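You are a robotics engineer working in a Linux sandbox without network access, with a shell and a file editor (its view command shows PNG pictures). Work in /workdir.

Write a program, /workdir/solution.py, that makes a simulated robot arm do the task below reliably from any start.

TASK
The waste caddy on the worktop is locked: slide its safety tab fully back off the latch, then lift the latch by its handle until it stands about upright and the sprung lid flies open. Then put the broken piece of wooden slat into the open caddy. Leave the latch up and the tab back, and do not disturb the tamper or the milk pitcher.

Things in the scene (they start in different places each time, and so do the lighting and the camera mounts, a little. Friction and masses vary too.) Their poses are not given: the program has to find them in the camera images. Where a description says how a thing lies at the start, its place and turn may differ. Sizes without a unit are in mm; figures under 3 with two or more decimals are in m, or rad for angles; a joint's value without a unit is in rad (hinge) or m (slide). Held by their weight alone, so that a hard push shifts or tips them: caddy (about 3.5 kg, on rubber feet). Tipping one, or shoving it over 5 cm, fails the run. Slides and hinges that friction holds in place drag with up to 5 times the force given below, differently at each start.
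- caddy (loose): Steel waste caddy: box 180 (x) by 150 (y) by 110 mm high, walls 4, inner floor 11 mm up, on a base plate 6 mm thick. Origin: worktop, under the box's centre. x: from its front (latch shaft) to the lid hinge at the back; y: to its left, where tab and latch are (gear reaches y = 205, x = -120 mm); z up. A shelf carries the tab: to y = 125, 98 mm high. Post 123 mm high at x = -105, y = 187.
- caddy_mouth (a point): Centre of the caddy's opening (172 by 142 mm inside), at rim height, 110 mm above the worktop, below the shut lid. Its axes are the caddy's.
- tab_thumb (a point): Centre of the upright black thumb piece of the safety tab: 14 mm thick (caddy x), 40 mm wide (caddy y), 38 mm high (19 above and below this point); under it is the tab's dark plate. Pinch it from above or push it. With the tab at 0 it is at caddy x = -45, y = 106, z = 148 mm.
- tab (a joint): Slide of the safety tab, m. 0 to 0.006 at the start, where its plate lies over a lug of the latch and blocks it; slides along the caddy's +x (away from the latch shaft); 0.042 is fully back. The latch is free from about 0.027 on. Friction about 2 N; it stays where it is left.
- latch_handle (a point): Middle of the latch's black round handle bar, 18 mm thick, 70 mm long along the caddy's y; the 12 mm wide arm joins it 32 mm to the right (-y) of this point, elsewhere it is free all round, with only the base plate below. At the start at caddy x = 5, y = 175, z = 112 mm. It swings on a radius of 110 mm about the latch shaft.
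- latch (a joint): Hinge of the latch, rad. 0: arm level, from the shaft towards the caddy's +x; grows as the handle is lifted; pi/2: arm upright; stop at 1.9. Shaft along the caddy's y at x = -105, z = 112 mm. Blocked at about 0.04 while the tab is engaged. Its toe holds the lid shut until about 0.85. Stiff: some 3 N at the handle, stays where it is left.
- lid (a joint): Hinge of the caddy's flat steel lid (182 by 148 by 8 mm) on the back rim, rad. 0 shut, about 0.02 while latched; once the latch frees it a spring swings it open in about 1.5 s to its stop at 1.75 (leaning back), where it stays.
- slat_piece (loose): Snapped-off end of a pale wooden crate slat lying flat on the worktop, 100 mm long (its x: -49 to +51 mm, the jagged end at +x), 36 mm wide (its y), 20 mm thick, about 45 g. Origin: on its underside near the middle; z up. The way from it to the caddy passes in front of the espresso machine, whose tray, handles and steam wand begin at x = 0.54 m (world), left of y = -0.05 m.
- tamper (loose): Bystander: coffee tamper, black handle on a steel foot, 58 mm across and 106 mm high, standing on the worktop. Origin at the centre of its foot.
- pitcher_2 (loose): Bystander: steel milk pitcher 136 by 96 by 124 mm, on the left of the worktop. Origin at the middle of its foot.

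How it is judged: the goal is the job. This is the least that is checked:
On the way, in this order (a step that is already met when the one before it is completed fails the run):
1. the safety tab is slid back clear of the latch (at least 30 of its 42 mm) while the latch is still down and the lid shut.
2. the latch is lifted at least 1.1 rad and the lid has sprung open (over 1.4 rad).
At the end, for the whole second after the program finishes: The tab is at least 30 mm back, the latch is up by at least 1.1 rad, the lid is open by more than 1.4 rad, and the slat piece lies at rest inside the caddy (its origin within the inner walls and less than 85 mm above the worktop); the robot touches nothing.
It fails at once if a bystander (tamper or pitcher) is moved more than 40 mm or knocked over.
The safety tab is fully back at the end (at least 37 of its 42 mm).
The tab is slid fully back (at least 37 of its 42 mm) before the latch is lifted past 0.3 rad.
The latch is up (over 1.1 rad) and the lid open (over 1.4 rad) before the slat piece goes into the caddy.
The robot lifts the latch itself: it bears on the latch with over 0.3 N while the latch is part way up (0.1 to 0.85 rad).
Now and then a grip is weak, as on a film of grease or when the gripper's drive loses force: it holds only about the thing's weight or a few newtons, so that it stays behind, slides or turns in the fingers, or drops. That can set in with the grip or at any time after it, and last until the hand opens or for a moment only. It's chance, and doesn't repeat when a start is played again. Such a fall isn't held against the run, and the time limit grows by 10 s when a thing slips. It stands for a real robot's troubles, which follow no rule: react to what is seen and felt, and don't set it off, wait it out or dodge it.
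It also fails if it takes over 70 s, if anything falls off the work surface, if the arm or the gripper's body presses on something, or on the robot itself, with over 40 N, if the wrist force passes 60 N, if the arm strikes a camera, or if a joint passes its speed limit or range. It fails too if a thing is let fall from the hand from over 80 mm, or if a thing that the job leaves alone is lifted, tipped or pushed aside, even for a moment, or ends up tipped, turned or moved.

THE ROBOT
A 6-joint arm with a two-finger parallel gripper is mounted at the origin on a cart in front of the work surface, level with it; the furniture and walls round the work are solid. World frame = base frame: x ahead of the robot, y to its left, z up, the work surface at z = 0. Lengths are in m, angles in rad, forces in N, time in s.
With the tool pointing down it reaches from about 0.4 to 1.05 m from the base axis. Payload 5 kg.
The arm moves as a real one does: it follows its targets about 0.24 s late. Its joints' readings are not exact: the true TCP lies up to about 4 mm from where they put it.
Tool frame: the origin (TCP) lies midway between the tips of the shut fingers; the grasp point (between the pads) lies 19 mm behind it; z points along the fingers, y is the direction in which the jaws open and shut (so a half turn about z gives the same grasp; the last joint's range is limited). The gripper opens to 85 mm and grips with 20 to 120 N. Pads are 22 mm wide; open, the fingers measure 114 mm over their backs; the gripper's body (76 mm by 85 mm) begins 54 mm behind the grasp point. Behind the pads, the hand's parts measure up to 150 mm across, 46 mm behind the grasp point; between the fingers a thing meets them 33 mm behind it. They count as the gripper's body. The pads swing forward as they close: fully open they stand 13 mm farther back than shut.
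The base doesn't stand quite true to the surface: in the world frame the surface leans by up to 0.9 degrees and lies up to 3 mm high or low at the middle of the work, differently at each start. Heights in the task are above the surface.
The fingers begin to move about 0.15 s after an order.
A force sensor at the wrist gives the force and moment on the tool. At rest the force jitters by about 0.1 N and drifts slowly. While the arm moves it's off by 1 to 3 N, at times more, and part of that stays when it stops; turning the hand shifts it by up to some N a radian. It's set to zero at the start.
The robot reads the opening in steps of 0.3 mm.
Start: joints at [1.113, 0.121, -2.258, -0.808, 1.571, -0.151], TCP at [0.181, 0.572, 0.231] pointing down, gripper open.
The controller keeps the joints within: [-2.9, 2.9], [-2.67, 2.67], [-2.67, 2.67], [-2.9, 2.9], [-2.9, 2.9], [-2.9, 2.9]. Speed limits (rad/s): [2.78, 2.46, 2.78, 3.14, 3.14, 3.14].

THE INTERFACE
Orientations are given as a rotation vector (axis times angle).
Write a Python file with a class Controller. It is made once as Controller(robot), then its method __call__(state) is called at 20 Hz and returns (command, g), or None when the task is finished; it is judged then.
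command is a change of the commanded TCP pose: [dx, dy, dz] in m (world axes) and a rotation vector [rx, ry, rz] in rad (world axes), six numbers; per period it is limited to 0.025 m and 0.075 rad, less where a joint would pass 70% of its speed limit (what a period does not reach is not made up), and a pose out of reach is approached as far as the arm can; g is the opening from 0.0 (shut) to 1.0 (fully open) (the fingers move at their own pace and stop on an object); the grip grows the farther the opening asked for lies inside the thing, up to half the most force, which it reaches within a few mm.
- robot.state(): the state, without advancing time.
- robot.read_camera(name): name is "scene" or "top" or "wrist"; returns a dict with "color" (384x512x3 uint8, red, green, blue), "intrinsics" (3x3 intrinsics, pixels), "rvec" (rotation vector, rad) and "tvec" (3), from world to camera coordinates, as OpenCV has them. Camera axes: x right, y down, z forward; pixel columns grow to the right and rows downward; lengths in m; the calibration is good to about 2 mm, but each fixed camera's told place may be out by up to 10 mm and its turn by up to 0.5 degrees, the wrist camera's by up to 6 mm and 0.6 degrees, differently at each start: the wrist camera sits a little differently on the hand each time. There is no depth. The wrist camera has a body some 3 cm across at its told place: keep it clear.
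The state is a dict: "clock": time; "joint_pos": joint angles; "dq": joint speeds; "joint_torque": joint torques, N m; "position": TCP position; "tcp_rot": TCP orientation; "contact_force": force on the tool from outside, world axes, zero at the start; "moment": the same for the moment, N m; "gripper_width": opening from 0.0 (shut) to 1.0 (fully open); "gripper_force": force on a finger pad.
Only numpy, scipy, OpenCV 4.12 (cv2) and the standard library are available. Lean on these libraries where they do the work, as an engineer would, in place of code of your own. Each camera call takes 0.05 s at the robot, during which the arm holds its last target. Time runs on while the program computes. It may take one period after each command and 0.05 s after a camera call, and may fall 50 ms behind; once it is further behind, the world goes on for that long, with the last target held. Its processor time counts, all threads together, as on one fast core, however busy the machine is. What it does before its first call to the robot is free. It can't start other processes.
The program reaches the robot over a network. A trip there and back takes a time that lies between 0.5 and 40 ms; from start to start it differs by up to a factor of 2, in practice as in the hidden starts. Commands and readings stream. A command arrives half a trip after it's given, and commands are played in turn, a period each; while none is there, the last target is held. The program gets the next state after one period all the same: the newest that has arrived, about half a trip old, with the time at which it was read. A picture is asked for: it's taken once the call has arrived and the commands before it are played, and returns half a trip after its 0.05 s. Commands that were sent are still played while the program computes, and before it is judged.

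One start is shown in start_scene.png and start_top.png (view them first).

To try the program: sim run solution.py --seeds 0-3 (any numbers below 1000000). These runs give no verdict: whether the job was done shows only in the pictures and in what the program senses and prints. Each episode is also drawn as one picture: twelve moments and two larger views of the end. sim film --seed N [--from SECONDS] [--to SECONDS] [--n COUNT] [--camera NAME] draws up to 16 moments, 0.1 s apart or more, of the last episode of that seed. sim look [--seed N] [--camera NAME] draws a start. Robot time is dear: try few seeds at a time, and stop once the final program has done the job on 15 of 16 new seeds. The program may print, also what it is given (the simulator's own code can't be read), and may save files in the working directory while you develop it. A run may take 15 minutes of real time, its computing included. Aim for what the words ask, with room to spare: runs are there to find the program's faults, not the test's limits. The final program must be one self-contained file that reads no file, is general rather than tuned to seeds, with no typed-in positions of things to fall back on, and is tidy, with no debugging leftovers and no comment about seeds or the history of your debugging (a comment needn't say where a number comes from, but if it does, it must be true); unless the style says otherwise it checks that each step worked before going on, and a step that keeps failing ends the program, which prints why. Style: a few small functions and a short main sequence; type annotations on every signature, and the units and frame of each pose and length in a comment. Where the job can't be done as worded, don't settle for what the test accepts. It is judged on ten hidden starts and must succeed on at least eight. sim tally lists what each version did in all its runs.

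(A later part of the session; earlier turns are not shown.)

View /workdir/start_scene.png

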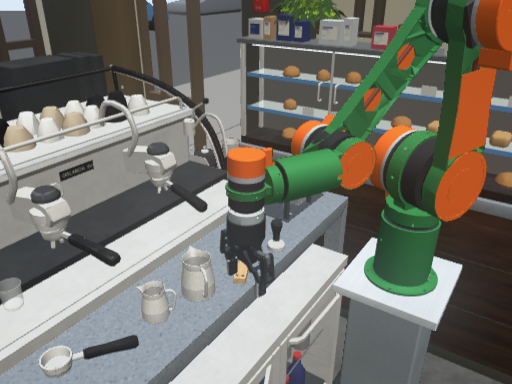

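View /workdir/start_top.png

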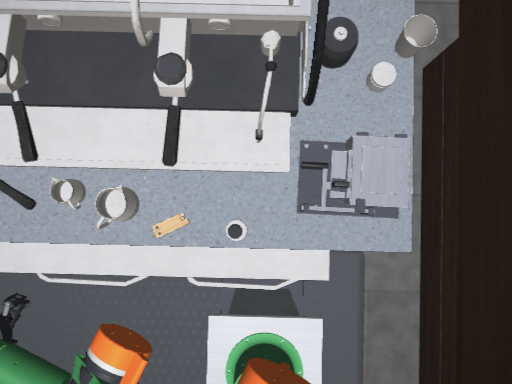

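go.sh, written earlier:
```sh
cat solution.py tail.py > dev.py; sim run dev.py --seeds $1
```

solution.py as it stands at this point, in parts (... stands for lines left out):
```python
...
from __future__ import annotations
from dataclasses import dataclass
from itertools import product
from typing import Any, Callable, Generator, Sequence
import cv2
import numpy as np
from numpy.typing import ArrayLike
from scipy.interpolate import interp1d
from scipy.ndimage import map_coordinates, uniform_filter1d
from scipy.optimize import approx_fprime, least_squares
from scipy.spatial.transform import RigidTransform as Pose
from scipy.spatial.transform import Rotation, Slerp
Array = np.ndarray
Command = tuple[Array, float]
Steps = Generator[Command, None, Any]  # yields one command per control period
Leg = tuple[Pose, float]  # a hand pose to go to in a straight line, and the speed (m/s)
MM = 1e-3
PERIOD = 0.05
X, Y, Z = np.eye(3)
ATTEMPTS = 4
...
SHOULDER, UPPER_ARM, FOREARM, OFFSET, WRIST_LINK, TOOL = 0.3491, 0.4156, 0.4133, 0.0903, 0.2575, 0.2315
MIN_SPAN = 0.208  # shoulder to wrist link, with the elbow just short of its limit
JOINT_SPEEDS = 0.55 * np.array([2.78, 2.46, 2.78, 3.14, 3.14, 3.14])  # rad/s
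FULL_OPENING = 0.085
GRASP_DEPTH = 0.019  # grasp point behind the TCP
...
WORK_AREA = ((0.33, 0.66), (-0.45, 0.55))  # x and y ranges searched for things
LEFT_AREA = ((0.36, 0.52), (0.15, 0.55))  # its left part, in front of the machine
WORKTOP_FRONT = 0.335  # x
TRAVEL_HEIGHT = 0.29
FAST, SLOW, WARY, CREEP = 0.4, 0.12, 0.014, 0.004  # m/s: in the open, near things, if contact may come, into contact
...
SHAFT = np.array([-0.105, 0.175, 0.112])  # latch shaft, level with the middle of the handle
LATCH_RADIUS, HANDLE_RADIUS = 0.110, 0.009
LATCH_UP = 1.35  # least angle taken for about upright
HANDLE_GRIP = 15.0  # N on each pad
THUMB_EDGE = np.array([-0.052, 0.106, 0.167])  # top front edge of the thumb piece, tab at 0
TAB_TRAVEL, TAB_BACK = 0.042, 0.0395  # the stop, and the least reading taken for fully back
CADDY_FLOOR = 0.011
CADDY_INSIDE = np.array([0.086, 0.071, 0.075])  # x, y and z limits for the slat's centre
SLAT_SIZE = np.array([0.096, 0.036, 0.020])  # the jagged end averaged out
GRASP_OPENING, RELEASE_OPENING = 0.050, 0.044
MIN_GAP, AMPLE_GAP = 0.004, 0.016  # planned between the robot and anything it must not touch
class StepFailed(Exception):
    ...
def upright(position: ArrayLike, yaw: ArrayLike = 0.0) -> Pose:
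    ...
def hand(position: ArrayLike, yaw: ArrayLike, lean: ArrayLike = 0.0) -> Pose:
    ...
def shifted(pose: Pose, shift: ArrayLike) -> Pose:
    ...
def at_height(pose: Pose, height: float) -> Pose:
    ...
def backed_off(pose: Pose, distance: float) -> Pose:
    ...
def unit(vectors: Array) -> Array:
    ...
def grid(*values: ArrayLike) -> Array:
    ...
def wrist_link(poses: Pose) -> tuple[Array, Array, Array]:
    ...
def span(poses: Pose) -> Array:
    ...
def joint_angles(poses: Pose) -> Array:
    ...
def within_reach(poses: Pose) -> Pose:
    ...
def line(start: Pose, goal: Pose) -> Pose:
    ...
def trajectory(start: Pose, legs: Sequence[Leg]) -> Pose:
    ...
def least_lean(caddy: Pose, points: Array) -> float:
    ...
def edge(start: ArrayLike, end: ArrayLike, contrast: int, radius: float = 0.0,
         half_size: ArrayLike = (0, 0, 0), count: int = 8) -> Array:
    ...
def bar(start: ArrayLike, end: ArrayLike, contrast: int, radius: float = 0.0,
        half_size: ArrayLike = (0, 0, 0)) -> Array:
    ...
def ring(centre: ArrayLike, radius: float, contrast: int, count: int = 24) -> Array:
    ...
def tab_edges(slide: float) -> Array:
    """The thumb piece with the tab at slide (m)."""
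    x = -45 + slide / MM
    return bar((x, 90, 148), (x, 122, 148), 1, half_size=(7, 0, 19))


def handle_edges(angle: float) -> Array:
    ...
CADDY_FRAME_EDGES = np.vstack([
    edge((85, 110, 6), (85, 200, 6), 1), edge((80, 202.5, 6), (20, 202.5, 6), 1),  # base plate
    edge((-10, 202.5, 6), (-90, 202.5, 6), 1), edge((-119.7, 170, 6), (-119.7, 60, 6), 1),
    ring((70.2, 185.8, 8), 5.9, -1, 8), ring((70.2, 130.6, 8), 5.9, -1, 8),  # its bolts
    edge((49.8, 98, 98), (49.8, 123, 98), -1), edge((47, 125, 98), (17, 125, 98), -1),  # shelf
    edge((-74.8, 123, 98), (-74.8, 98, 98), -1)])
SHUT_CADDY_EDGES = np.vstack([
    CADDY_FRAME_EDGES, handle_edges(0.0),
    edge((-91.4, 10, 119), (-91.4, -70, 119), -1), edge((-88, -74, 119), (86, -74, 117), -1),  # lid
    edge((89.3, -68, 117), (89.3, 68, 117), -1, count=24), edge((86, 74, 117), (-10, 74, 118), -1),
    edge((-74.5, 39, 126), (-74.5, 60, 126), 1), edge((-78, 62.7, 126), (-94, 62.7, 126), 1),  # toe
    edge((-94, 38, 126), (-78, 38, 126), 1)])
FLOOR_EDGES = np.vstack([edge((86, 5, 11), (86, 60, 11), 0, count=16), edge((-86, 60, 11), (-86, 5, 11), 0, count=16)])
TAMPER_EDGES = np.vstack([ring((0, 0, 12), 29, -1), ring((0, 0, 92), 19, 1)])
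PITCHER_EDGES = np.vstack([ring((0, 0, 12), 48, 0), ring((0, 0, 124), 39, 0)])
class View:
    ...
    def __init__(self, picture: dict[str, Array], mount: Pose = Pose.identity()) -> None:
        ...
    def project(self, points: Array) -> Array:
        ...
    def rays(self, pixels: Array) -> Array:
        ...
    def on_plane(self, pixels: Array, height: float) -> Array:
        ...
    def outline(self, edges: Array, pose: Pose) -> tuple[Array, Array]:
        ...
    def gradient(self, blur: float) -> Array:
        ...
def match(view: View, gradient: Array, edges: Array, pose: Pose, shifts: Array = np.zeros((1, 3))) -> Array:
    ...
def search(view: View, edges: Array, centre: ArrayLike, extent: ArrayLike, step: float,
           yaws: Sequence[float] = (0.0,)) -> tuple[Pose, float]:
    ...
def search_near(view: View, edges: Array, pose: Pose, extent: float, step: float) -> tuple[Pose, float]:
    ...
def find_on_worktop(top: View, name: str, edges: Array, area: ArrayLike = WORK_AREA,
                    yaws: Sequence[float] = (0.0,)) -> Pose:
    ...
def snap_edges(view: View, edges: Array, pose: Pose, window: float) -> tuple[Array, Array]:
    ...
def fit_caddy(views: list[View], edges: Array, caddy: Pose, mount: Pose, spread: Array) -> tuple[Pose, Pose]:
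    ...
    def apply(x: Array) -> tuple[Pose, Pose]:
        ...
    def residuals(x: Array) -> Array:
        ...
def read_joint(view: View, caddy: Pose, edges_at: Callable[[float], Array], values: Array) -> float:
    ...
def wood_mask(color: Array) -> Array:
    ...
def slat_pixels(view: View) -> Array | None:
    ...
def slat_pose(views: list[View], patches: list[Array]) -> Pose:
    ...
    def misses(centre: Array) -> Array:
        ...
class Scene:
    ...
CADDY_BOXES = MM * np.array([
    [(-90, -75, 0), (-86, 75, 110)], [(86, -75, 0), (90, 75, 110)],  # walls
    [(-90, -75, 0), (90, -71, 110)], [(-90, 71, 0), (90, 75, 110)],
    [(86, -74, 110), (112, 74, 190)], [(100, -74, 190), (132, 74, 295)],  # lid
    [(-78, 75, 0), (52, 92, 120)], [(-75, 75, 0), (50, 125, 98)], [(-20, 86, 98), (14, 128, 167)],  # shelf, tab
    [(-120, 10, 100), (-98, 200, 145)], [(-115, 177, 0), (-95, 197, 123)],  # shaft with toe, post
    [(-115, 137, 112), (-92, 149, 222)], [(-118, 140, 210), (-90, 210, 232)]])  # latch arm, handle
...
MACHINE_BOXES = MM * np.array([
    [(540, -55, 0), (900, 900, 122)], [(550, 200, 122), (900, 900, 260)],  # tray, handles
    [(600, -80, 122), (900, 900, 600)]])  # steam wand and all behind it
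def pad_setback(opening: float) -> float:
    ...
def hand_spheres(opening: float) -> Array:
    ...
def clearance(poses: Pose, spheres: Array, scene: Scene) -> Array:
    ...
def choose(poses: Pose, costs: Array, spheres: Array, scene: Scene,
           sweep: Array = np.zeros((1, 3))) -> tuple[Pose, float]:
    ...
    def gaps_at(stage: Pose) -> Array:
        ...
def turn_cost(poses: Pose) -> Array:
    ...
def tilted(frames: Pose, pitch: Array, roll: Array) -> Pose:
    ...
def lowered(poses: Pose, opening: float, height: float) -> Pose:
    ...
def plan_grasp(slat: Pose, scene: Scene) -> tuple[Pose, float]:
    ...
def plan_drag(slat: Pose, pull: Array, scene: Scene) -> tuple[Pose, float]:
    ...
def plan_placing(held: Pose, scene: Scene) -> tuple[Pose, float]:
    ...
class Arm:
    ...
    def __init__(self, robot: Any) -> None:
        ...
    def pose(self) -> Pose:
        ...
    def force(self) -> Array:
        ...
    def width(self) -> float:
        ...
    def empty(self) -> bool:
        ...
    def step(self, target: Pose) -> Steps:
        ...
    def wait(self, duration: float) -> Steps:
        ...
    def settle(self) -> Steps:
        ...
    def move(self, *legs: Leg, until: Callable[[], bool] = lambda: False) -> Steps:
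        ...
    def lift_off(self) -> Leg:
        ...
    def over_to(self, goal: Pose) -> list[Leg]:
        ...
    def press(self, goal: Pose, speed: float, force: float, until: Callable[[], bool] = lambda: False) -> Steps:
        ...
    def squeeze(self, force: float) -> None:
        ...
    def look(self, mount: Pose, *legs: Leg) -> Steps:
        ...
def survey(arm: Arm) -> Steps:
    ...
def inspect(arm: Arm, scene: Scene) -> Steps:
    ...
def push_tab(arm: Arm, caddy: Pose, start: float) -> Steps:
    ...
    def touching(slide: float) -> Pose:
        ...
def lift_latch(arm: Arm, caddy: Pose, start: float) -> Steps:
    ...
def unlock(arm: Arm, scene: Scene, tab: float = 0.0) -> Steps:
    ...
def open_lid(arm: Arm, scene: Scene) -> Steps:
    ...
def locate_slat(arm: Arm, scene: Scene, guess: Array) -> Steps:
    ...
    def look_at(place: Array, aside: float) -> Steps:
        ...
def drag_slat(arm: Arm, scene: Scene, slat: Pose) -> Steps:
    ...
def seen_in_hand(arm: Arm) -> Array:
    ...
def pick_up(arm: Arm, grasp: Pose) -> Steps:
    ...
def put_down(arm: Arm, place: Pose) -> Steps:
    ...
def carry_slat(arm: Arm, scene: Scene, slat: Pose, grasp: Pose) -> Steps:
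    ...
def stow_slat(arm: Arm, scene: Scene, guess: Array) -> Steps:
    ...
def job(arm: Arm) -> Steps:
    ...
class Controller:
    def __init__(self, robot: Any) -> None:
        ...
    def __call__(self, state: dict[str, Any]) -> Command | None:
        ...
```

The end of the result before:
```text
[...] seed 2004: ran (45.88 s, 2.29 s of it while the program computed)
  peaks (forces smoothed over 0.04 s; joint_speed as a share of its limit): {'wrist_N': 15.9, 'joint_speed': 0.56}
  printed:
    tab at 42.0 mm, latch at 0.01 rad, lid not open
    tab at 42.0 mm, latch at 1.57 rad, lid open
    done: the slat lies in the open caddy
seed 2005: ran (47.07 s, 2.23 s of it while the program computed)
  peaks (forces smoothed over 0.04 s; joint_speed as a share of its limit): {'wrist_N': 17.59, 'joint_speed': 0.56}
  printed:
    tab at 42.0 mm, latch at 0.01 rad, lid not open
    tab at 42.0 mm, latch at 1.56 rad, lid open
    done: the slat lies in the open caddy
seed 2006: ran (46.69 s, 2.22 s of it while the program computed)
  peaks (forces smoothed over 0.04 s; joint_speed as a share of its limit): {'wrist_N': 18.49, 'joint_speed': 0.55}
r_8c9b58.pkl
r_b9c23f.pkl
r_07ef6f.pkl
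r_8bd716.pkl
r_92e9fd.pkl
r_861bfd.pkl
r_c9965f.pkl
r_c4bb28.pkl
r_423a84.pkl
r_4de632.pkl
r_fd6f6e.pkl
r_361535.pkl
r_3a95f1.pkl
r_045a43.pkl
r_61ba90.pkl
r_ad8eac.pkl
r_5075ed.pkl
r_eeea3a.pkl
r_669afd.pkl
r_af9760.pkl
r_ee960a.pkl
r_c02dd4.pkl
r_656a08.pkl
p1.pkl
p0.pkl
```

```bash
cd /workdir && cat > off8.py <<'E'
import pickle,cv2,numpy as np
from solution import *
K='8c9b58 ee960a af9760 ad8eac eeea3a 5075ed 669afd 61ba90 045a43 4de632 3a95f1 361535 fd6f6e 423a84 c4bb28 c9965f 861bfd 8bd716 92e9fd 07ef6f b9c23f'.split()
def views():
    for k in K:
        L=pickle.load(open(f'd/r_{k}.pkl','rb'))
        for n,C,m in L['fits'][1:]:
            yield k,View(L['pics'][n-1][2],Pose.from_matrix(L['fits'][0][2])),Pose.from_matrix(C)
def plate(s,h=15,z=126):
    x=-45+s/MM
    return bar((x,97,z),(x,117,z),1,half_size=(h,0,3))
if __name__=='__main__':
    out=[]
    for i,(k,v,C) in enumerate(views()):
        if i in(0,1,2,4,6,8):
            c=v.project(C.apply(np.array([-0.01,0.106,0.135]))).astype(int)
            o=c-(70,60);I=cv2.resize(v.color[o[1]:o[1]+120,o[0]:o[0]+140,::-1],None,fx=4,fy=4,interpolation=cv2.INTER_CUBIC)
            for e,col in((tab_edges(.042),(0,0,255)),(plate(.042),(0,255,0))):
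                for u in v.project(v.outline(e,C)[0]):cv2.circle(I,tuple(np.round((u-o+.5)*4).astype(int)),2,col,-1)
            out.append(I)
    cv2.imwrite('m.png',np.vstack([np.hstack(out[:3]),np.hstack(out[3:])]))
E
python3 off8.py
```

View /workdir/m.png

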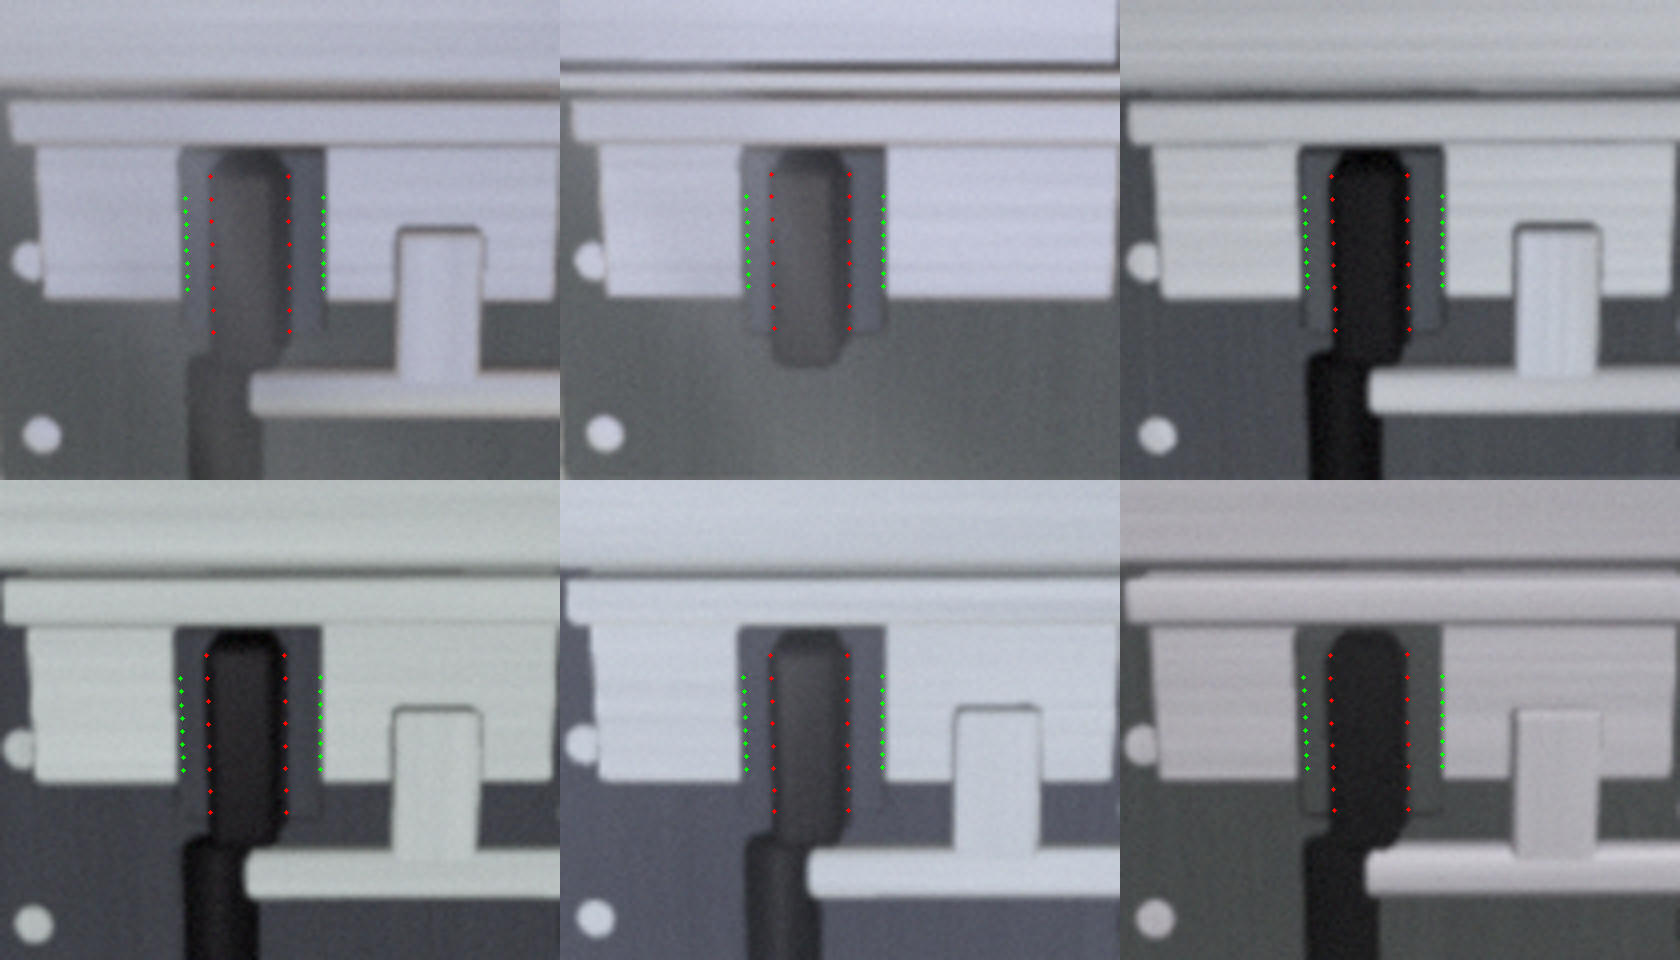

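```bash
cd /workdir && python3 - <<'E'
s=open('solution.py').read()
old='''    """The thumb piece with the tab at slide (m)."""
    x = -45 + slide / MM
    return bar((x, 90, 148), (x, 122, 148), 1, half_size=(7, 0, 19))
'''
new='''    """The thumb piece, and the dark plate against the shelf, with the tab at slide (m)."""
    x = -45 + slide / MM
    return np.vstack([bar((x, 90, 148), (x, 122, 148), 1, half_size=(7, 0, 19)),
                      bar((x, 97, 126), (x, 117, 126), 1, half_size=(16, 0, 3))])
'''
assert old in s
open('solution.py','w').write(s.replace(old,new))
E
cat > off9.py <<'E'
from off8 import *
S=MM*np.arange(0,45,.5);A=np.arange(0,1.9,.015)
def marg(v,C,f,V,w):
    g=v.gradient(1.2);s=np.array([match(v,g,f(x),C)[0] for x in V]);b=s.argmax()
    o=np.where(abs(V-V[b])>w,s,0)
    return '%.4f s=%.2f next %.2f @%.3f'%(V[b],s[b],o.max(),V[o.argmax()])
for k,v,C in views(): print(k,'tab',marg(v,C,tab_edges,S,.003),'| latch',marg(v,C,handle_edges,A,.2))
print('start views')
for k in K:
    L=pickle.load(open(f'd/r_{k}.pkl','rb'));n,C,m=L['fits'][0]
    v=View(L['pics'][2][2],Pose.from_matrix(m));print(k,marg(v,Pose.from_matrix(C),tab_edges,S,.003))
E
python3 off9.py
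```

```text
8c9b58 tab 0.0420 s=0.65 next 0.21 @0.035 | latch 0.0150 s=0.84 next 0.44 @0.225
8c9b58 tab 0.0420 s=0.67 next 0.21 @0.033 | latch 1.5600 s=0.83 next 0.39 @1.350
ee960a tab 0.0420 s=0.94 next 0.38 @0.035 | latch 0.0300 s=0.97 next 0.42 @0.240
ee960a tab 0.0420 s=0.95 next 0.39 @0.035 | latch 1.5750 s=0.96 next 0.37 @1.815
af9760 tab 0.0425 s=0.91 next 0.36 @0.036 | latch 0.0300 s=0.97 next 0.44 @0.240
af9760 tab 0.0425 s=0.91 next 0.35 @0.036 | latch 1.5750 s=0.84 next 0.40 @1.860
ad8eac tab 0.0425 s=0.75 next 0.27 @0.036 | latch 0.0300 s=0.90 next 0.39 @0.240
ad8eac tab 0.0420 s=0.76 next 0.26 @0.036 | latch 1.6200 s=0.72 next 0.29 @1.395
eeea3a tab 0.0425 s=0.86 next 0.35 @0.036 | latch 0.0300 s=0.91 next 0.35 @1.005
eeea3a tab 0.0425 s=0.86 next 0.35 @0.036 | latch 1.5600 s=0.80 next 0.33 @1.020
5075ed tab 0.0420 s=0.91 next 0.41 @0.035 | latch 0.0600 s=0.96 next 0.39 @1.860
5075ed tab 0.0420 s=0.91 next 0.40 @0.035 | latch 1.5750 s=0.78 next 0.39 @1.890
669afd tab 0.0425 s=0.80 next 0.24 @0.036 | latch 0.0450 s=0.93 next 0.38 @0.255
669afd tab 0.0420 s=0.78 next 0.25 @0.036 | latch 1.5750 s=0.98 next 0.21 @1.230
61ba90 tab 0.0420 s=0.91 next 0.36 @0.035 | latch 0.0300 s=0.97 next 0.50 @0.240
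61ba90 tab 0.0415 s=0.91 next 0.37 @0.035 | latch 1.6050 s=0.98 next 0.30 @1.890
045a43 tab 0.0425 s=0.92 next 0.37 @0.036 | latch 0.0150 s=0.98 next 0.56 @0.225
045a43 tab 0.0425 s=0.93 next 0.37 @0.036 | latch 1.5750 s=0.92 next 0.40 @1.875
4de632 tab 0.0420 s=0.91 next 0.35 @0.035 | latch 0.0150 s=0.98 next 0.58 @0.225
4de632 tab 0.0420 s=0.93 next 0.35 @0.035 | latch 1.5600 s=0.69 next 0.27 @1.215
3a95f1 tab 0.0420 s=0.91 next 0.34 @0.035 | latch 0.0150 s=0.97 next 0.57 @0.225
3a95f1 tab 0.0420 s=0.94 next 0.36 @0.035 | latch 1.5750 s=0.75 next 0.27 @1.215
361535 tab 0.0425 s=0.94 next 0.34 @0.035 | latch 0.0150 s=0.98 next 0.59 @0.225
361535 tab 0.0420 s=0.94 next 0.34 @0.035 | latch 1.5600 s=0.75 next 0.20 @1.215
fd6f6e tab 0.0420 s=0.88 next 0.36 @0.035 | latch 0.0150 s=0.95 next 0.49 @0.225
fd6f6e tab 0.0420 s=0.89 next 0.36 @0.035 | latch 1.5600 s=0.83 next 0.40 @1.800
423a84 tab 0.0425 s=0.91 next 0.36 @0.035 | latch 0.0150 s=0.96 next 0.56 @0.225
423a84 tab 0.0425 s=0.91 next 0.37 @0.036 | latch 1.5600 s=0.99 next 0.40 @1.830
c4bb28 tab 0.0425 s=0.94 next 0.38 @0.036 | latch 0.0150 s=0.98 next 0.54 @0.225
c4bb28 tab 0.0425 s=0.95 next 0.38 @0.036 | latch 1.5900 s=0.93 next 0.40 @1.875
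c4bb28 tab 0.0425 s=0.95 next 0.38 @0.036 | latch 1.5900 s=0.96 next 0.40 @1.875
c9965f tab 0.0420 s=0.81 next 0.33 @0.035 | latch 0.0150 s=0.92 next 0.53 @0.225
c9965f tab 0.0420 s=0.84 next 0.32 @0.035 | latch 1.5750 s=0.71 next 0.33 @1.230
861bfd tab 0.0420 s=0.94 next 0.37 @0.035 | latch 0.0000 s=0.97 next 0.63 @0.210
861bfd tab 0.0420 s=0.94 next 0.37 @0.035 | latch 1.5750 s=0.75 next 0.27 @1.215
8bd716 tab 0.0420 s=0.89 next 0.37 @0.035 | latch 0.0150 s=0.97 next 0.54 @0.225
8bd716 tab 0.0420 s=0.90 next 0.37 @0.035 | latch 1.5900 s=0.73 next 0.22 @1.260
92e9fd tab 0.0420 s=0.88 next 0.35 @0.035 | latch 0.0150 s=0.96 next 0.54 @0.225
92e9fd tab 0.0420 s=0.90 next 0.35 @0.035 | latch 0.6300 s=0.99 next 0.26 @1.230
92e9fd tab 0.0420 s=0.90 next 0.35 @0.035 | latch 1.5600 s=0.68 next 0.27 @1.215
07ef6f tab 0.0420 s=0.91 next 0.33 @0.035 | latch 0.0150 s=0.97 next 0.58 @0.225
07ef6f tab 0.0420 s=0.93 next 0.34 @0.035 | latch 1.5450 s=0.74 next 0.20 @1.215
b9c23f tab 0.0420 s=0.92 next 0.36 @0.035 | latch 0.0150 s=0.97 next 0.56 @0.225
b9c23f tab 0.0415 s=0.93 next 0.38 @0.035 | latch 1.5750 s=0.75 next 0.25 @1.245
start views
8c9b58 0.0035 s=0.80 next 0.29 @0.007
ee960a 0.0045 s=0.80 next 0.29 @0.008
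af9760 0.0015 s=0.80 next 0.35 @0.005
ad8eac 0.0040 s=0.71 next 0.19 @0.007
eeea3a 0.0025 s=0.70 next 0.19 @0.006
5075ed 0.0040 s=0.78 next 0.25 @0.007
669afd 0.0055 s=0.68 next 0.26 @0.009
61ba90 0.0015 s=0.77 next 0.31 @0.005
045a43 0.0040 s=0.85 next 0.26 @0.007
4de632 0.0030 s=0.86 next 0.30 @0.007
3a95f1 0.0035 s=0.90 next 0.35 @0.007
361535 0.0015 s=0.88 next 0.33 @0.005
fd6f6e 0.0015 s=0.87 next 0.32 @0.005
423a84 0.0000 s=0.87 next 0.31 @0.011
c4bb28 0.0025 s=0.91 next 0.27 @0.006
c9965f 0.0050 s=0.80 next 0.23 @0.009
861bfd 0.0045 s=0.91 next 0.30 @0.011
8bd716 0.0000 s=0.83 next 0.24 @0.011
92e9fd 0.0015 s=0.84 next 0.29 @0.005
07ef6f 0.0005 s=0.87 next 0.29 @0.004
b9c23f 0.0010 s=0.84 next 0.30 @0.005
```

```bash
cd /workdir && sim run solution.py --seeds 3000-3007 > g1.txt 2>&1; cat g1.txt
```

```text
seed 3000: ran (46.26 s, 2.23 s of it while the program computed)
  peaks (forces smoothed over 0.04 s; joint_speed as a share of its limit): {'wrist_N': 15.32, 'joint_speed': 0.55}
  printed:
    tab at 41.5 mm, latch at 0.00 rad, lid not open
    tab at 41.5 mm, latch at 1.57 rad, lid open
    done: the slat lies in the open caddy
seed 3001: ran (47.25 s, 2.32 s of it while the program computed)
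  peaks (forces smoothed over 0.04 s; joint_speed as a share of its limit): {'wrist_N': 16.34, 'joint_speed': 0.56}
  printed:
    tab at 42.0 mm, latch at 0.01 rad, lid not open
    tab at 42.0 mm, latch at 1.57 rad, lid open
    done: the slat lies in the open caddy
seed 3002: ran (47.48 s, 2.26 s of it while the program computed)
  peaks (forces smoothed over 0.04 s; joint_speed as a share of its limit): {'wrist_N': 17.33, 'joint_speed': 0.57}
  printed:
    tab at 42.0 mm, latch at 0.01 rad, lid not open
    tab at 42.0 mm, latch at 1.56 rad, lid open
    done: the slat lies in the open caddy
seed 3003: ran (50.78 s, 2.24 s of it while the program computed)
  peaks (forces smoothed over 0.04 s; joint_speed as a share of its limit): {'wrist_N': 14.41, 'joint_speed': 0.54}
  printed:
    tab at 42.0 mm, latch at 0.01 rad, lid not open
    tab at 42.0 mm, latch at 1.57 rad, lid open
    done: the slat lies in the open caddy
seed 3004: ran (46.63 s, 2.26 s of it while the program computed)
  peaks (forces smoothed over 0.04 s; joint_speed as a share of its limit): {'wrist_N': 13.29, 'joint_speed': 0.55}
  printed:
    tab at 42.0 mm, latch at 0.01 rad, lid not open
    tab at 42.0 mm, latch at 1.56 rad, lid open
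    done: the slat lies in the open caddy
seed 3005: ran (58.18 s, 2.9 s of it while the program computed)
  peaks (forces smoothed over 0.04 s; joint_speed as a share of its limit): {'wrist_N': 21.97, 'joint_speed': 0.54}
  printed:
    tab at 42.0 mm, latch at 0.01 rad, lid not open
    tab at 42.0 mm, latch at 1.57 rad, lid open
    the slat slipped from the fingers
    done: the slat lies in the open caddy
seed 3006: ran (46.16 s, 2.23 s of it while the program computed)
  peaks (forces smoothed over 0.04 s; joint_speed as a share of its limit): {'wrist_N': 16.64, 'joint_speed': 0.56}
  printed:
    tab at 42.0 mm, latch at 0.01 rad, lid not open
    tab at 42.5 mm, latch at 1.56 rad, lid open
    done: the slat lies in the open caddy
seed 3007: ran (49.73 s, 2.28 s of it while the program computed)
  peaks (forces smoothed over 0.04 s; joint_speed as a share of its limit): {'wrist_N': 17.66, 'joint_speed': 0.55}
  printed:
    tab at 42.5 mm, latch at 0.01 rad, lid not open
    tab at 42.5 mm, latch at 1.57 rad, lid open
    done: the slat lies in the open caddy
seed 3000 drawn, picture: /workdir/pics/film_66_3000.png
seed 3001 drawn, picture: /workdir/pics/film_66_3001.png
seed 3002 drawn, picture: /workdir/pics/film_66_3002.png
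seed 3003 drawn, picture: /workdir/pics/film_66_3003.png
seed 3004 drawn, picture: /workdir/pics/film_66_3004.png
seed 3005 drawn, picture: /workdir/pics/film_66_3005.png
seed 3006 drawn, picture: /workdir/pics/film_66_3006.png
seed 3007 drawn, picture: /workdir/pics/film_66_3007.png
8 run
```

```bash
cd /workdir && sim run solution.py --seeds 3008-3015 > g2.txt 2>&1; cat g2.txt
```

View /workdir/pics/film_66_3005.png

```text
seed 3008: ran (46.03 s, 2.27 s of it while the program computed)
  peaks (forces smoothed over 0.04 s; joint_speed as a share of its limit): {'wrist_N': 15.87, 'joint_speed': 0.55}
  printed:
    tab at 42.5 mm, latch at 0.01 rad, lid not open
    tab at 42.5 mm, latch at 1.57 rad, lid open
    done: the slat lies in the open caddy
seed 3009: ran (46.87 s, 2.35 s of it while the program computed)
  peaks (forces smoothed over 0.04 s; joint_speed as a share of its limit): {'wrist_N': 16.03, 'joint_speed': 0.56}
  printed:
    tab at 42.5 mm, latch at 0.01 rad, lid not open
    tab at 42.5 mm, latch at 1.57 rad, lid open
    done: the slat lies in the open caddy
seed 3010: stopped at 44.96 s: the force at the wrist passed 60 N (44.96 s, 3.42 s of it while the program computed)
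  peaks (forces smoothed over 0.04 s; joint_speed as a share of its limit): {'wrist_N': 64.27, 'joint_speed': 0.56}
  printed:
    tab at 42.0 mm, latch at 0.01 rad, lid not open
    tab at 42.0 mm, latch at 1.56 rad, lid open
    the fingers met something on the way down
seed 3011: ran (46.56 s, 2.2 s of it while the program computed)
  peaks (forces smoothed over 0.04 s; joint_speed as a share of its limit): {'wrist_N': 18.68, 'joint_speed': 0.55}
  printed:
    tab at 42.0 mm, latch at 0.01 rad, lid not open
    tab at 42.0 mm, latch at 1.57 rad, lid open
    done: the slat lies in the open caddy
seed 3012: ran (57.15 s, 2.97 s of it while the program computed)
  peaks (forces smoothed over 0.04 s; joint_speed as a share of its limit): {'wrist_N': 16.7, 'joint_speed': 0.55}
  printed:
    tab at 42.0 mm, latch at 0.01 rad, lid not open
    tab at 42.0 mm, latch at 1.57 rad, lid open
    the slat slipped from the fingers
    done: the slat lies in the open caddy
seed 3013: ran (48.11 s, 2.38 s of it while the program computed)
  peaks (forces smoothed over 0.04 s; joint_speed as a share of its limit): {'wrist_N': 12.82, 'joint_speed': 0.62}
  printed:
    tab at 42.0 mm, latch at 0.01 rad, lid not open
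    tab at 42.5 mm, latch at 1.56 rad, lid open
    done: the slat lies in the open caddy
seed 3014: ran (46.69 s, 2.29 s of it while the program computed)
  peaks (forces smoothed over 0.04 s; joint_speed as a share of its limit): {'wrist_N': 15.19, 'joint_speed': 0.57}
  printed:
    tab at 42.5 mm, latch at 0.01 rad, lid not open
    tab at 42.5 mm, latch at 1.56 rad, lid open
    done: the slat lies in the open caddy
seed 3015: stopped at 36.83 s: the force at the wrist passed 60 N (36.83 s, 2.74 s of it while the program computed)
  peaks (forces smoothed over 0.04 s; joint_speed as a share of its limit): {'wrist_N': 62.69, 'joint_speed': 0.51}
  printed:
    tab at 42.5 mm, latch at 0.01 rad, lid not open
    tab at 42.5 mm, latch at 1.56 rad, lid open
seed 3008 drawn, picture: /workdir/pics/film_74_3008.png
seed 3009 drawn, picture: /workdir/pics/film_74_3009.png
seed 3010 drawn, picture: /workdir/pics/film_74_3010.png
seed 3011 drawn, picture: /workdir/pics/film_74_3011.png
seed 3012 drawn, picture: /workdir/pics/film_74_3012.png
seed 3013 drawn, picture: /workdir/pics/film_74_3013.png
seed 3014 drawn, picture: /workdir/pics/film_74_3014.png
seed 3015 drawn, picture: /workdir/pics/film_74_3015.png
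8 run
```

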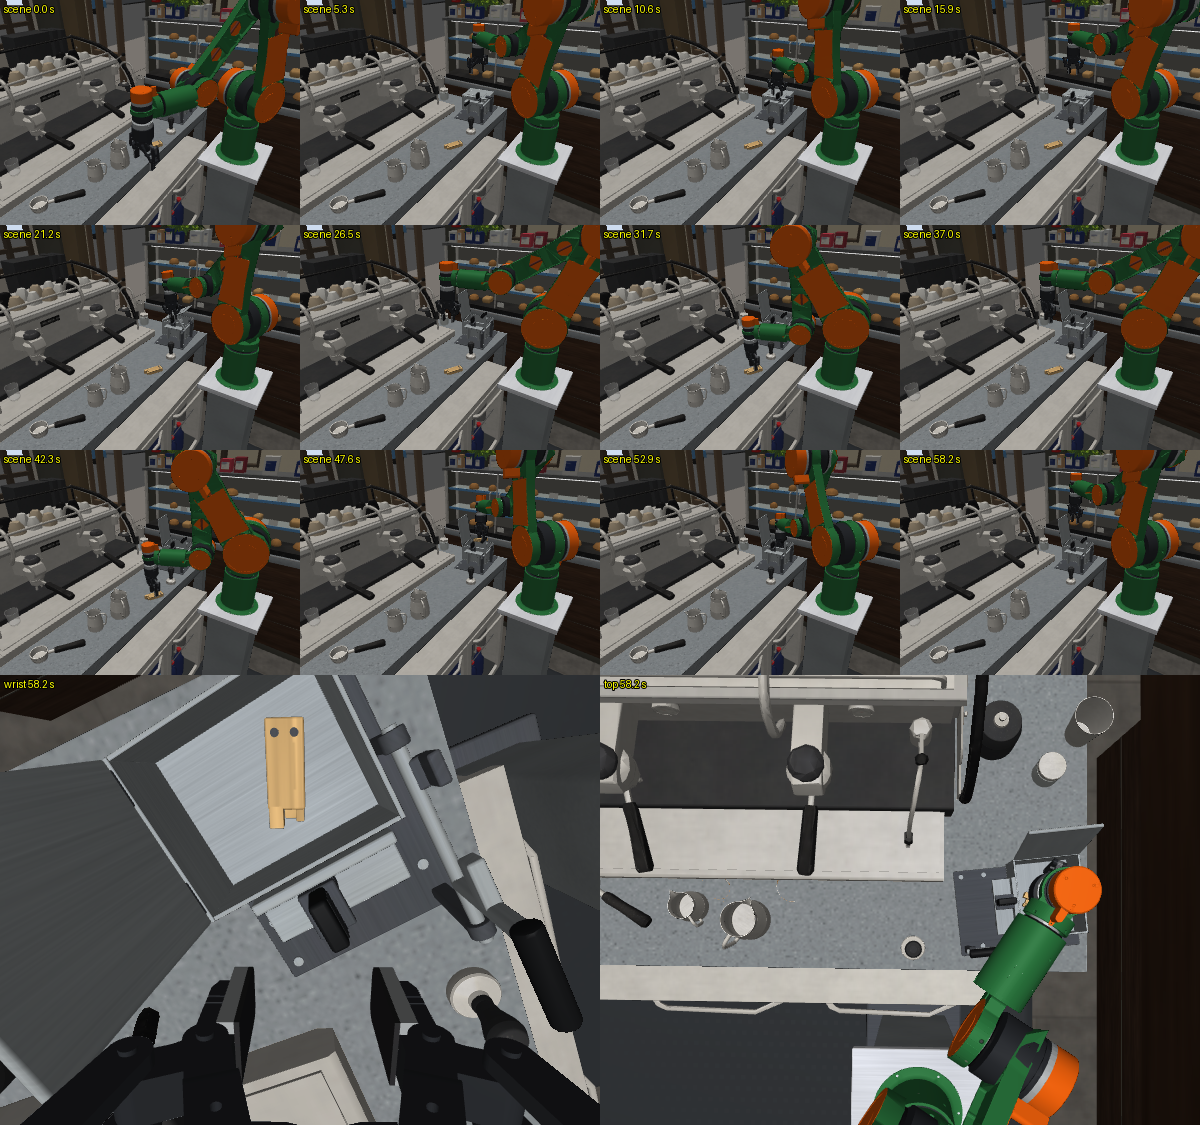

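View /workdir/pics/film_74_3010.png

View /workdir/pics/film_74_3015.png

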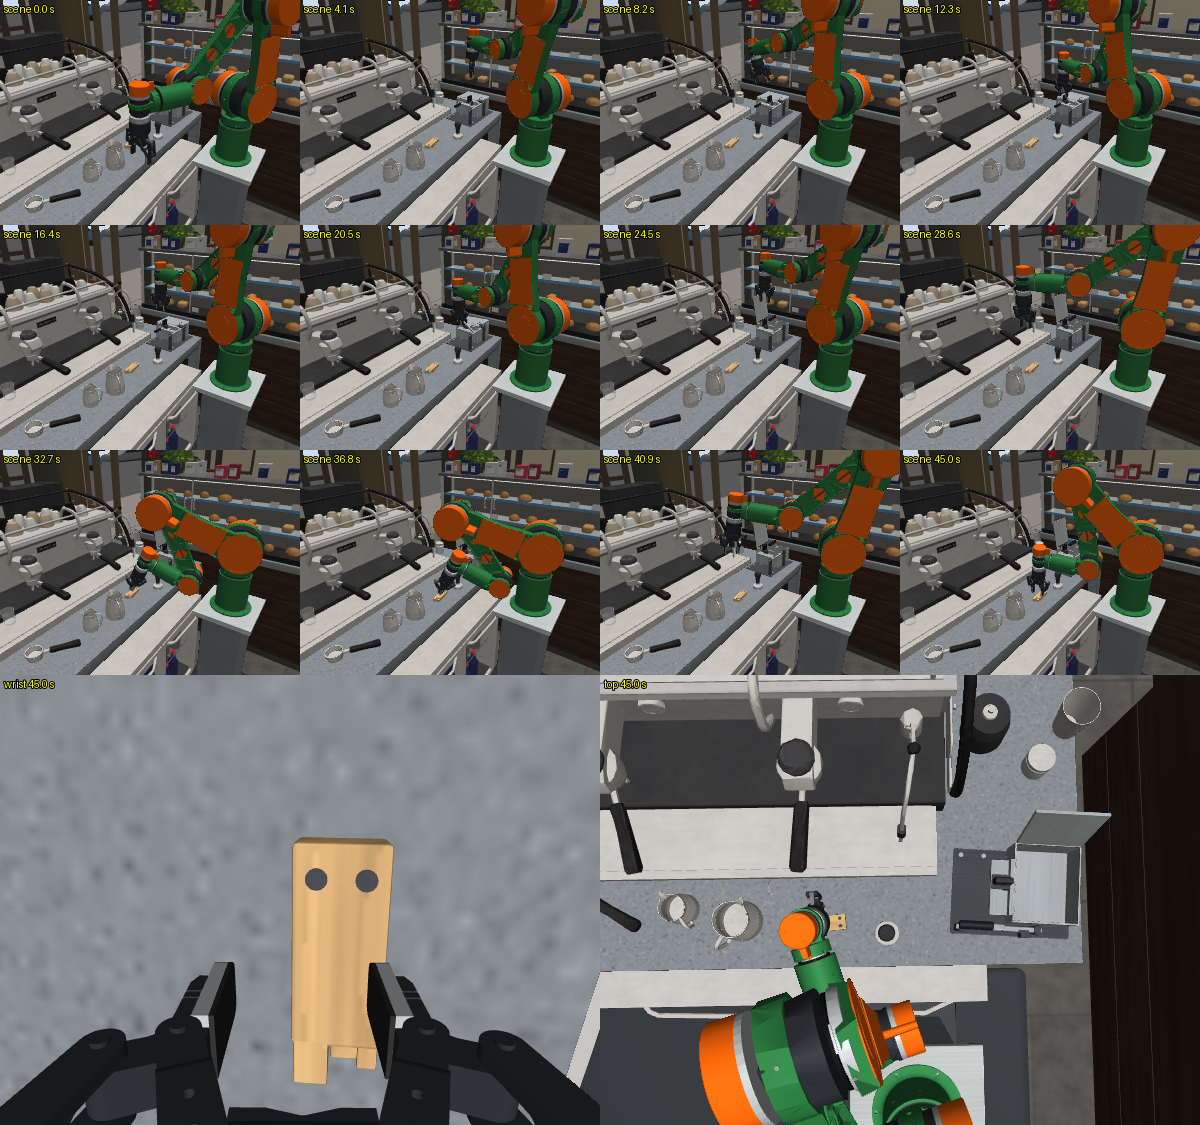

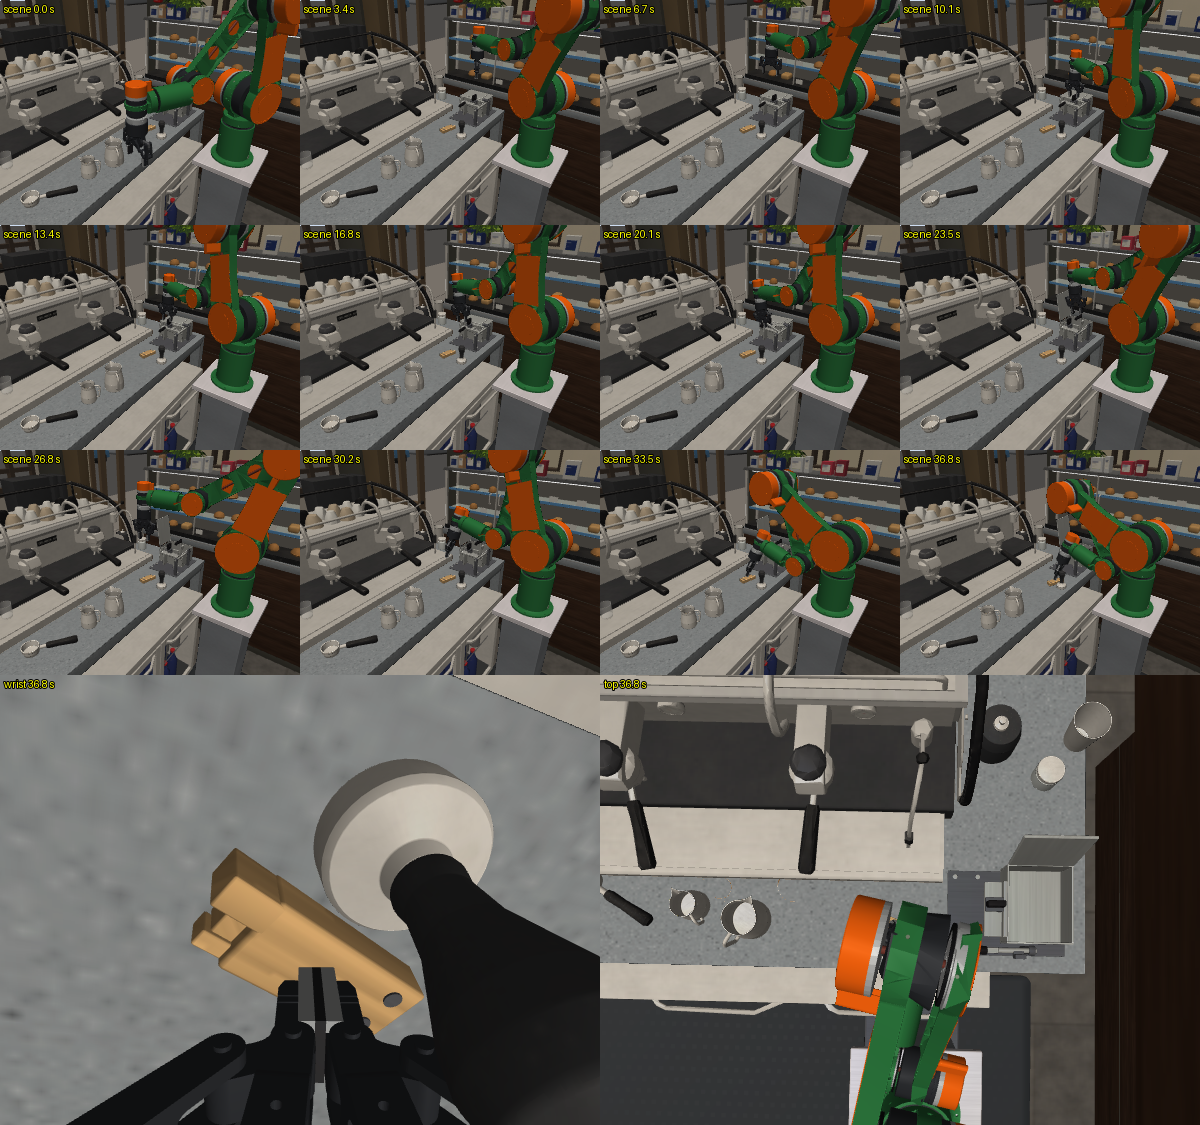

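```bash
cd /workdir && cat show.py; sed -i 's/if r is None or st\[.clock.\]>getattr(s,.due.,68.5):/big=np.linalg.norm(st["contact_force"])>24 and len(_L["log"])>getattr(s,"nb",0)\n        if big:s.nb=len(_L["log"])\n        if r is None or big or st["clock"]>getattr(s,"due",68.5):/' tail.py; tail -8 tail.py; sim film --seed 3015 --from 32 --to 36.8 --n 12 --camera wrist; sim film --seed 3010 --from 33 --to 45 --n 16 --camera wrist; sh go.sh 3010,3015
```

```text
import sys,pickle,numpy as np,cv2
from solution import *
np.set_printoptions(precision=1,suppress=True,linewidth=170,floatmode='fixed')
L=pickle.load(open(f'd/r_{sys.argv[1]}.pkl','rb'))
C=Pose.from_matrix(L['fits'][0][1]).inv()
if len(sys.argv)>2:
  t0,t1,k=float(sys.argv[2]),float(sys.argv[3]),int(sys.argv[4])
  for st,T,op,b,n in L['log'][::k]:
    if t0<=st['clock']<=t1:print('%.2f'%st['clock'],n[-2:][0][0][:5] if n else '',[l for _,l in n[2:3]],C.apply(T[:3,3])*1e3,(C.apply(st['position'])-C.apply(T[:3,3]))*1e3,'F',C.rotation.apply(st['contact_force']-b),'M %.2f'%C.rotation.apply(st['moment'])[1],'op %.1f w %.1f gf %.1f'%(op*1e3,st['gripper_width']*85,st['gripper_force']))
w=[c['color'][...,::-1] for n,i,c in L['pics']];w+=[w[0]*0]*(-len(w)%3)
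cv2.imwrite('m.png',np.vstack([np.hstack(w[i:i+3]) for i in range(0,len(w),3)]))
        if nm!=s.last:print('%.1f'%st['clock'],nm);s.last=nm
        _L['log'].append((st,s.arm.target.as_matrix(),s.arm.opening,s.arm.bias.copy(),names))
        big=np.linalg.norm(st["contact_force"])>24 and len(_L["log"])>getattr(s,"nb",0)
        if big:s.nb=len(_L["log"])
        if r is None or big or st["clock"]>getattr(s,"due",68.5):
            s.due=getattr(s,'due',68.5)+10
            k=_h.md5(np.asarray(_L['pics'][0][2]['tvec']).tobytes()).hexdigest()[:6];print('log',k);_pk.dump(_L,open(f'd/r_{k}.pkl','wb'))
        return r
picture: /workdir/pics/part_3_3015.png
picture: /workdir/pics/part_4_3010.png
seed 3010: stopped at 44.78 s: the force at the wrist passed 60 N (44.78 s, 3.37 s of it while the program computed)
  peaks (forces smoothed over 0.04 s; joint_speed as a share of its limit): {'wrist_N': 61.45, 'joint_speed': 0.56}
  printed:
    0.0 survey
      fit [ 521.6924 -299.0681    2.3414] [-0.0124  0.0078 -0.0753] [ 2.801  -0.9806  2.7673] [ 0.0015  0.0011 -0.0051] [0.83, 0.73, 0.71]
    8.0 unlock/push_tab
    14.2 unlock/inspect
      fit [ 521.6974 -299.0801    2.2933] [-0.0124  0.0076 -0.0748] [0.8]
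    tab at 42.0 mm, latch at 0.01 rad, lid not open
    15.6 open_lid/lift_latch
    22.9 open_lid/inspect
      fit [ 521.5702 -299.0737    2.1923] [-0.0123  0.0075 -0.0749] [0.85]
    tab at 42.0 mm, latch at 1.56 rad, lid open
    24.3 stow_slat/locate_slat
      slat [503.2431 207.9988   6.1057] -1.48
      choose [ 0.5032  0.208  -0.0012] [-1.4809  0.      3.1416] gap -13.0
      choose [ 0.5032  0.25   -0.0012] [-1.4809  0.      3.1416] gap -13.0
      choose [ 0.5032  0.166  -0.0012] [-1.4809  0.      3.1416] gap -13.0
      choose [0.4612 0.208  0.0026] [-1.4809  0.     -2.9916] gap 24.9
      choose [0.5092 0.208  0.0213] [-0.7854 -0.3    -2.8416] gap 20.8
    27.5 stow_slat/drag_slat
    37.2 stow_slat/locate_slat
      slat [443.8557 207.4918   6.5895] -1.47
      choose [ 0.4439  0.2075 -0.0007] [-1.4658  0.      3.1416] gap 26.9
      choose [ 0.5009 -0.2968  0.0188] [-2.1693 -0.0144  2.9918] gap 15.9
    41.0 stow_slat/carry_slat
    the fingers met something on the way down
    log db5926
seed 3015: stopped at 36.77 s: the force at the wrist passed 60 N (36.77 s, 2.67 s of it while the program computed)
  peaks (forces smoothed over 0.04 s; joint_speed as a share of its limit): {'wrist_N': 62.73, 'joint_speed': 0.51}
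  printed:
    0.0 survey
      fit [ 499.506  -274.0479   -3.9945] [ 0.0045  0.0016 -0.0038] [-2.7874 -3.4808  3.5031] [ 0.0036  0.0021 -0.0076] [0.82, 0.71, 0.69]
    7.9 unlock/push_tab
    14.2 unlock/inspect
      fit [ 499.2944 -273.9631   -4.0241] [ 0.0046  0.0017 -0.0043] [0.77]
    tab at 42.5 mm, latch at 0.01 rad, lid not open
    15.6 open_lid/lift_latch
    22.9 open_lid/inspect
      fit [ 499.1392 -273.9104   -4.0145] [ 0.0046  0.0018 -0.0026] [0.82]
    tab at 42.5 mm, latch at 1.56 rad, lid open
    24.2 stow_slat/locate_slat
      slat [503.4819  60.0399  10.1809] 1.29
      choose [0.5035 0.06   0.0029] [-1.856   0.     -3.1416] gap -13.0
      choose [0.5035 0.102  0.0029] [-1.856   0.     -3.1416] gap -13.0
      choose [0.5035 0.018  0.0029] [-1.856   0.     -3.1416] gap -13.0
      choose [0.4581 0.0485 0.0098] [-1.856   0.3     2.9916] gap 6.9
      choose [0.5095 0.06   0.0244] [-2.8798  0.3     2.9916] gap 12.1
    27.1 stow_slat/drag_slat
    log 1d1389
seed 3010 drawn, picture: /workdir/pics/film_76_3010.png
seed 3015 drawn, picture: /workdir/pics/film_76_3015.png
2 run
```

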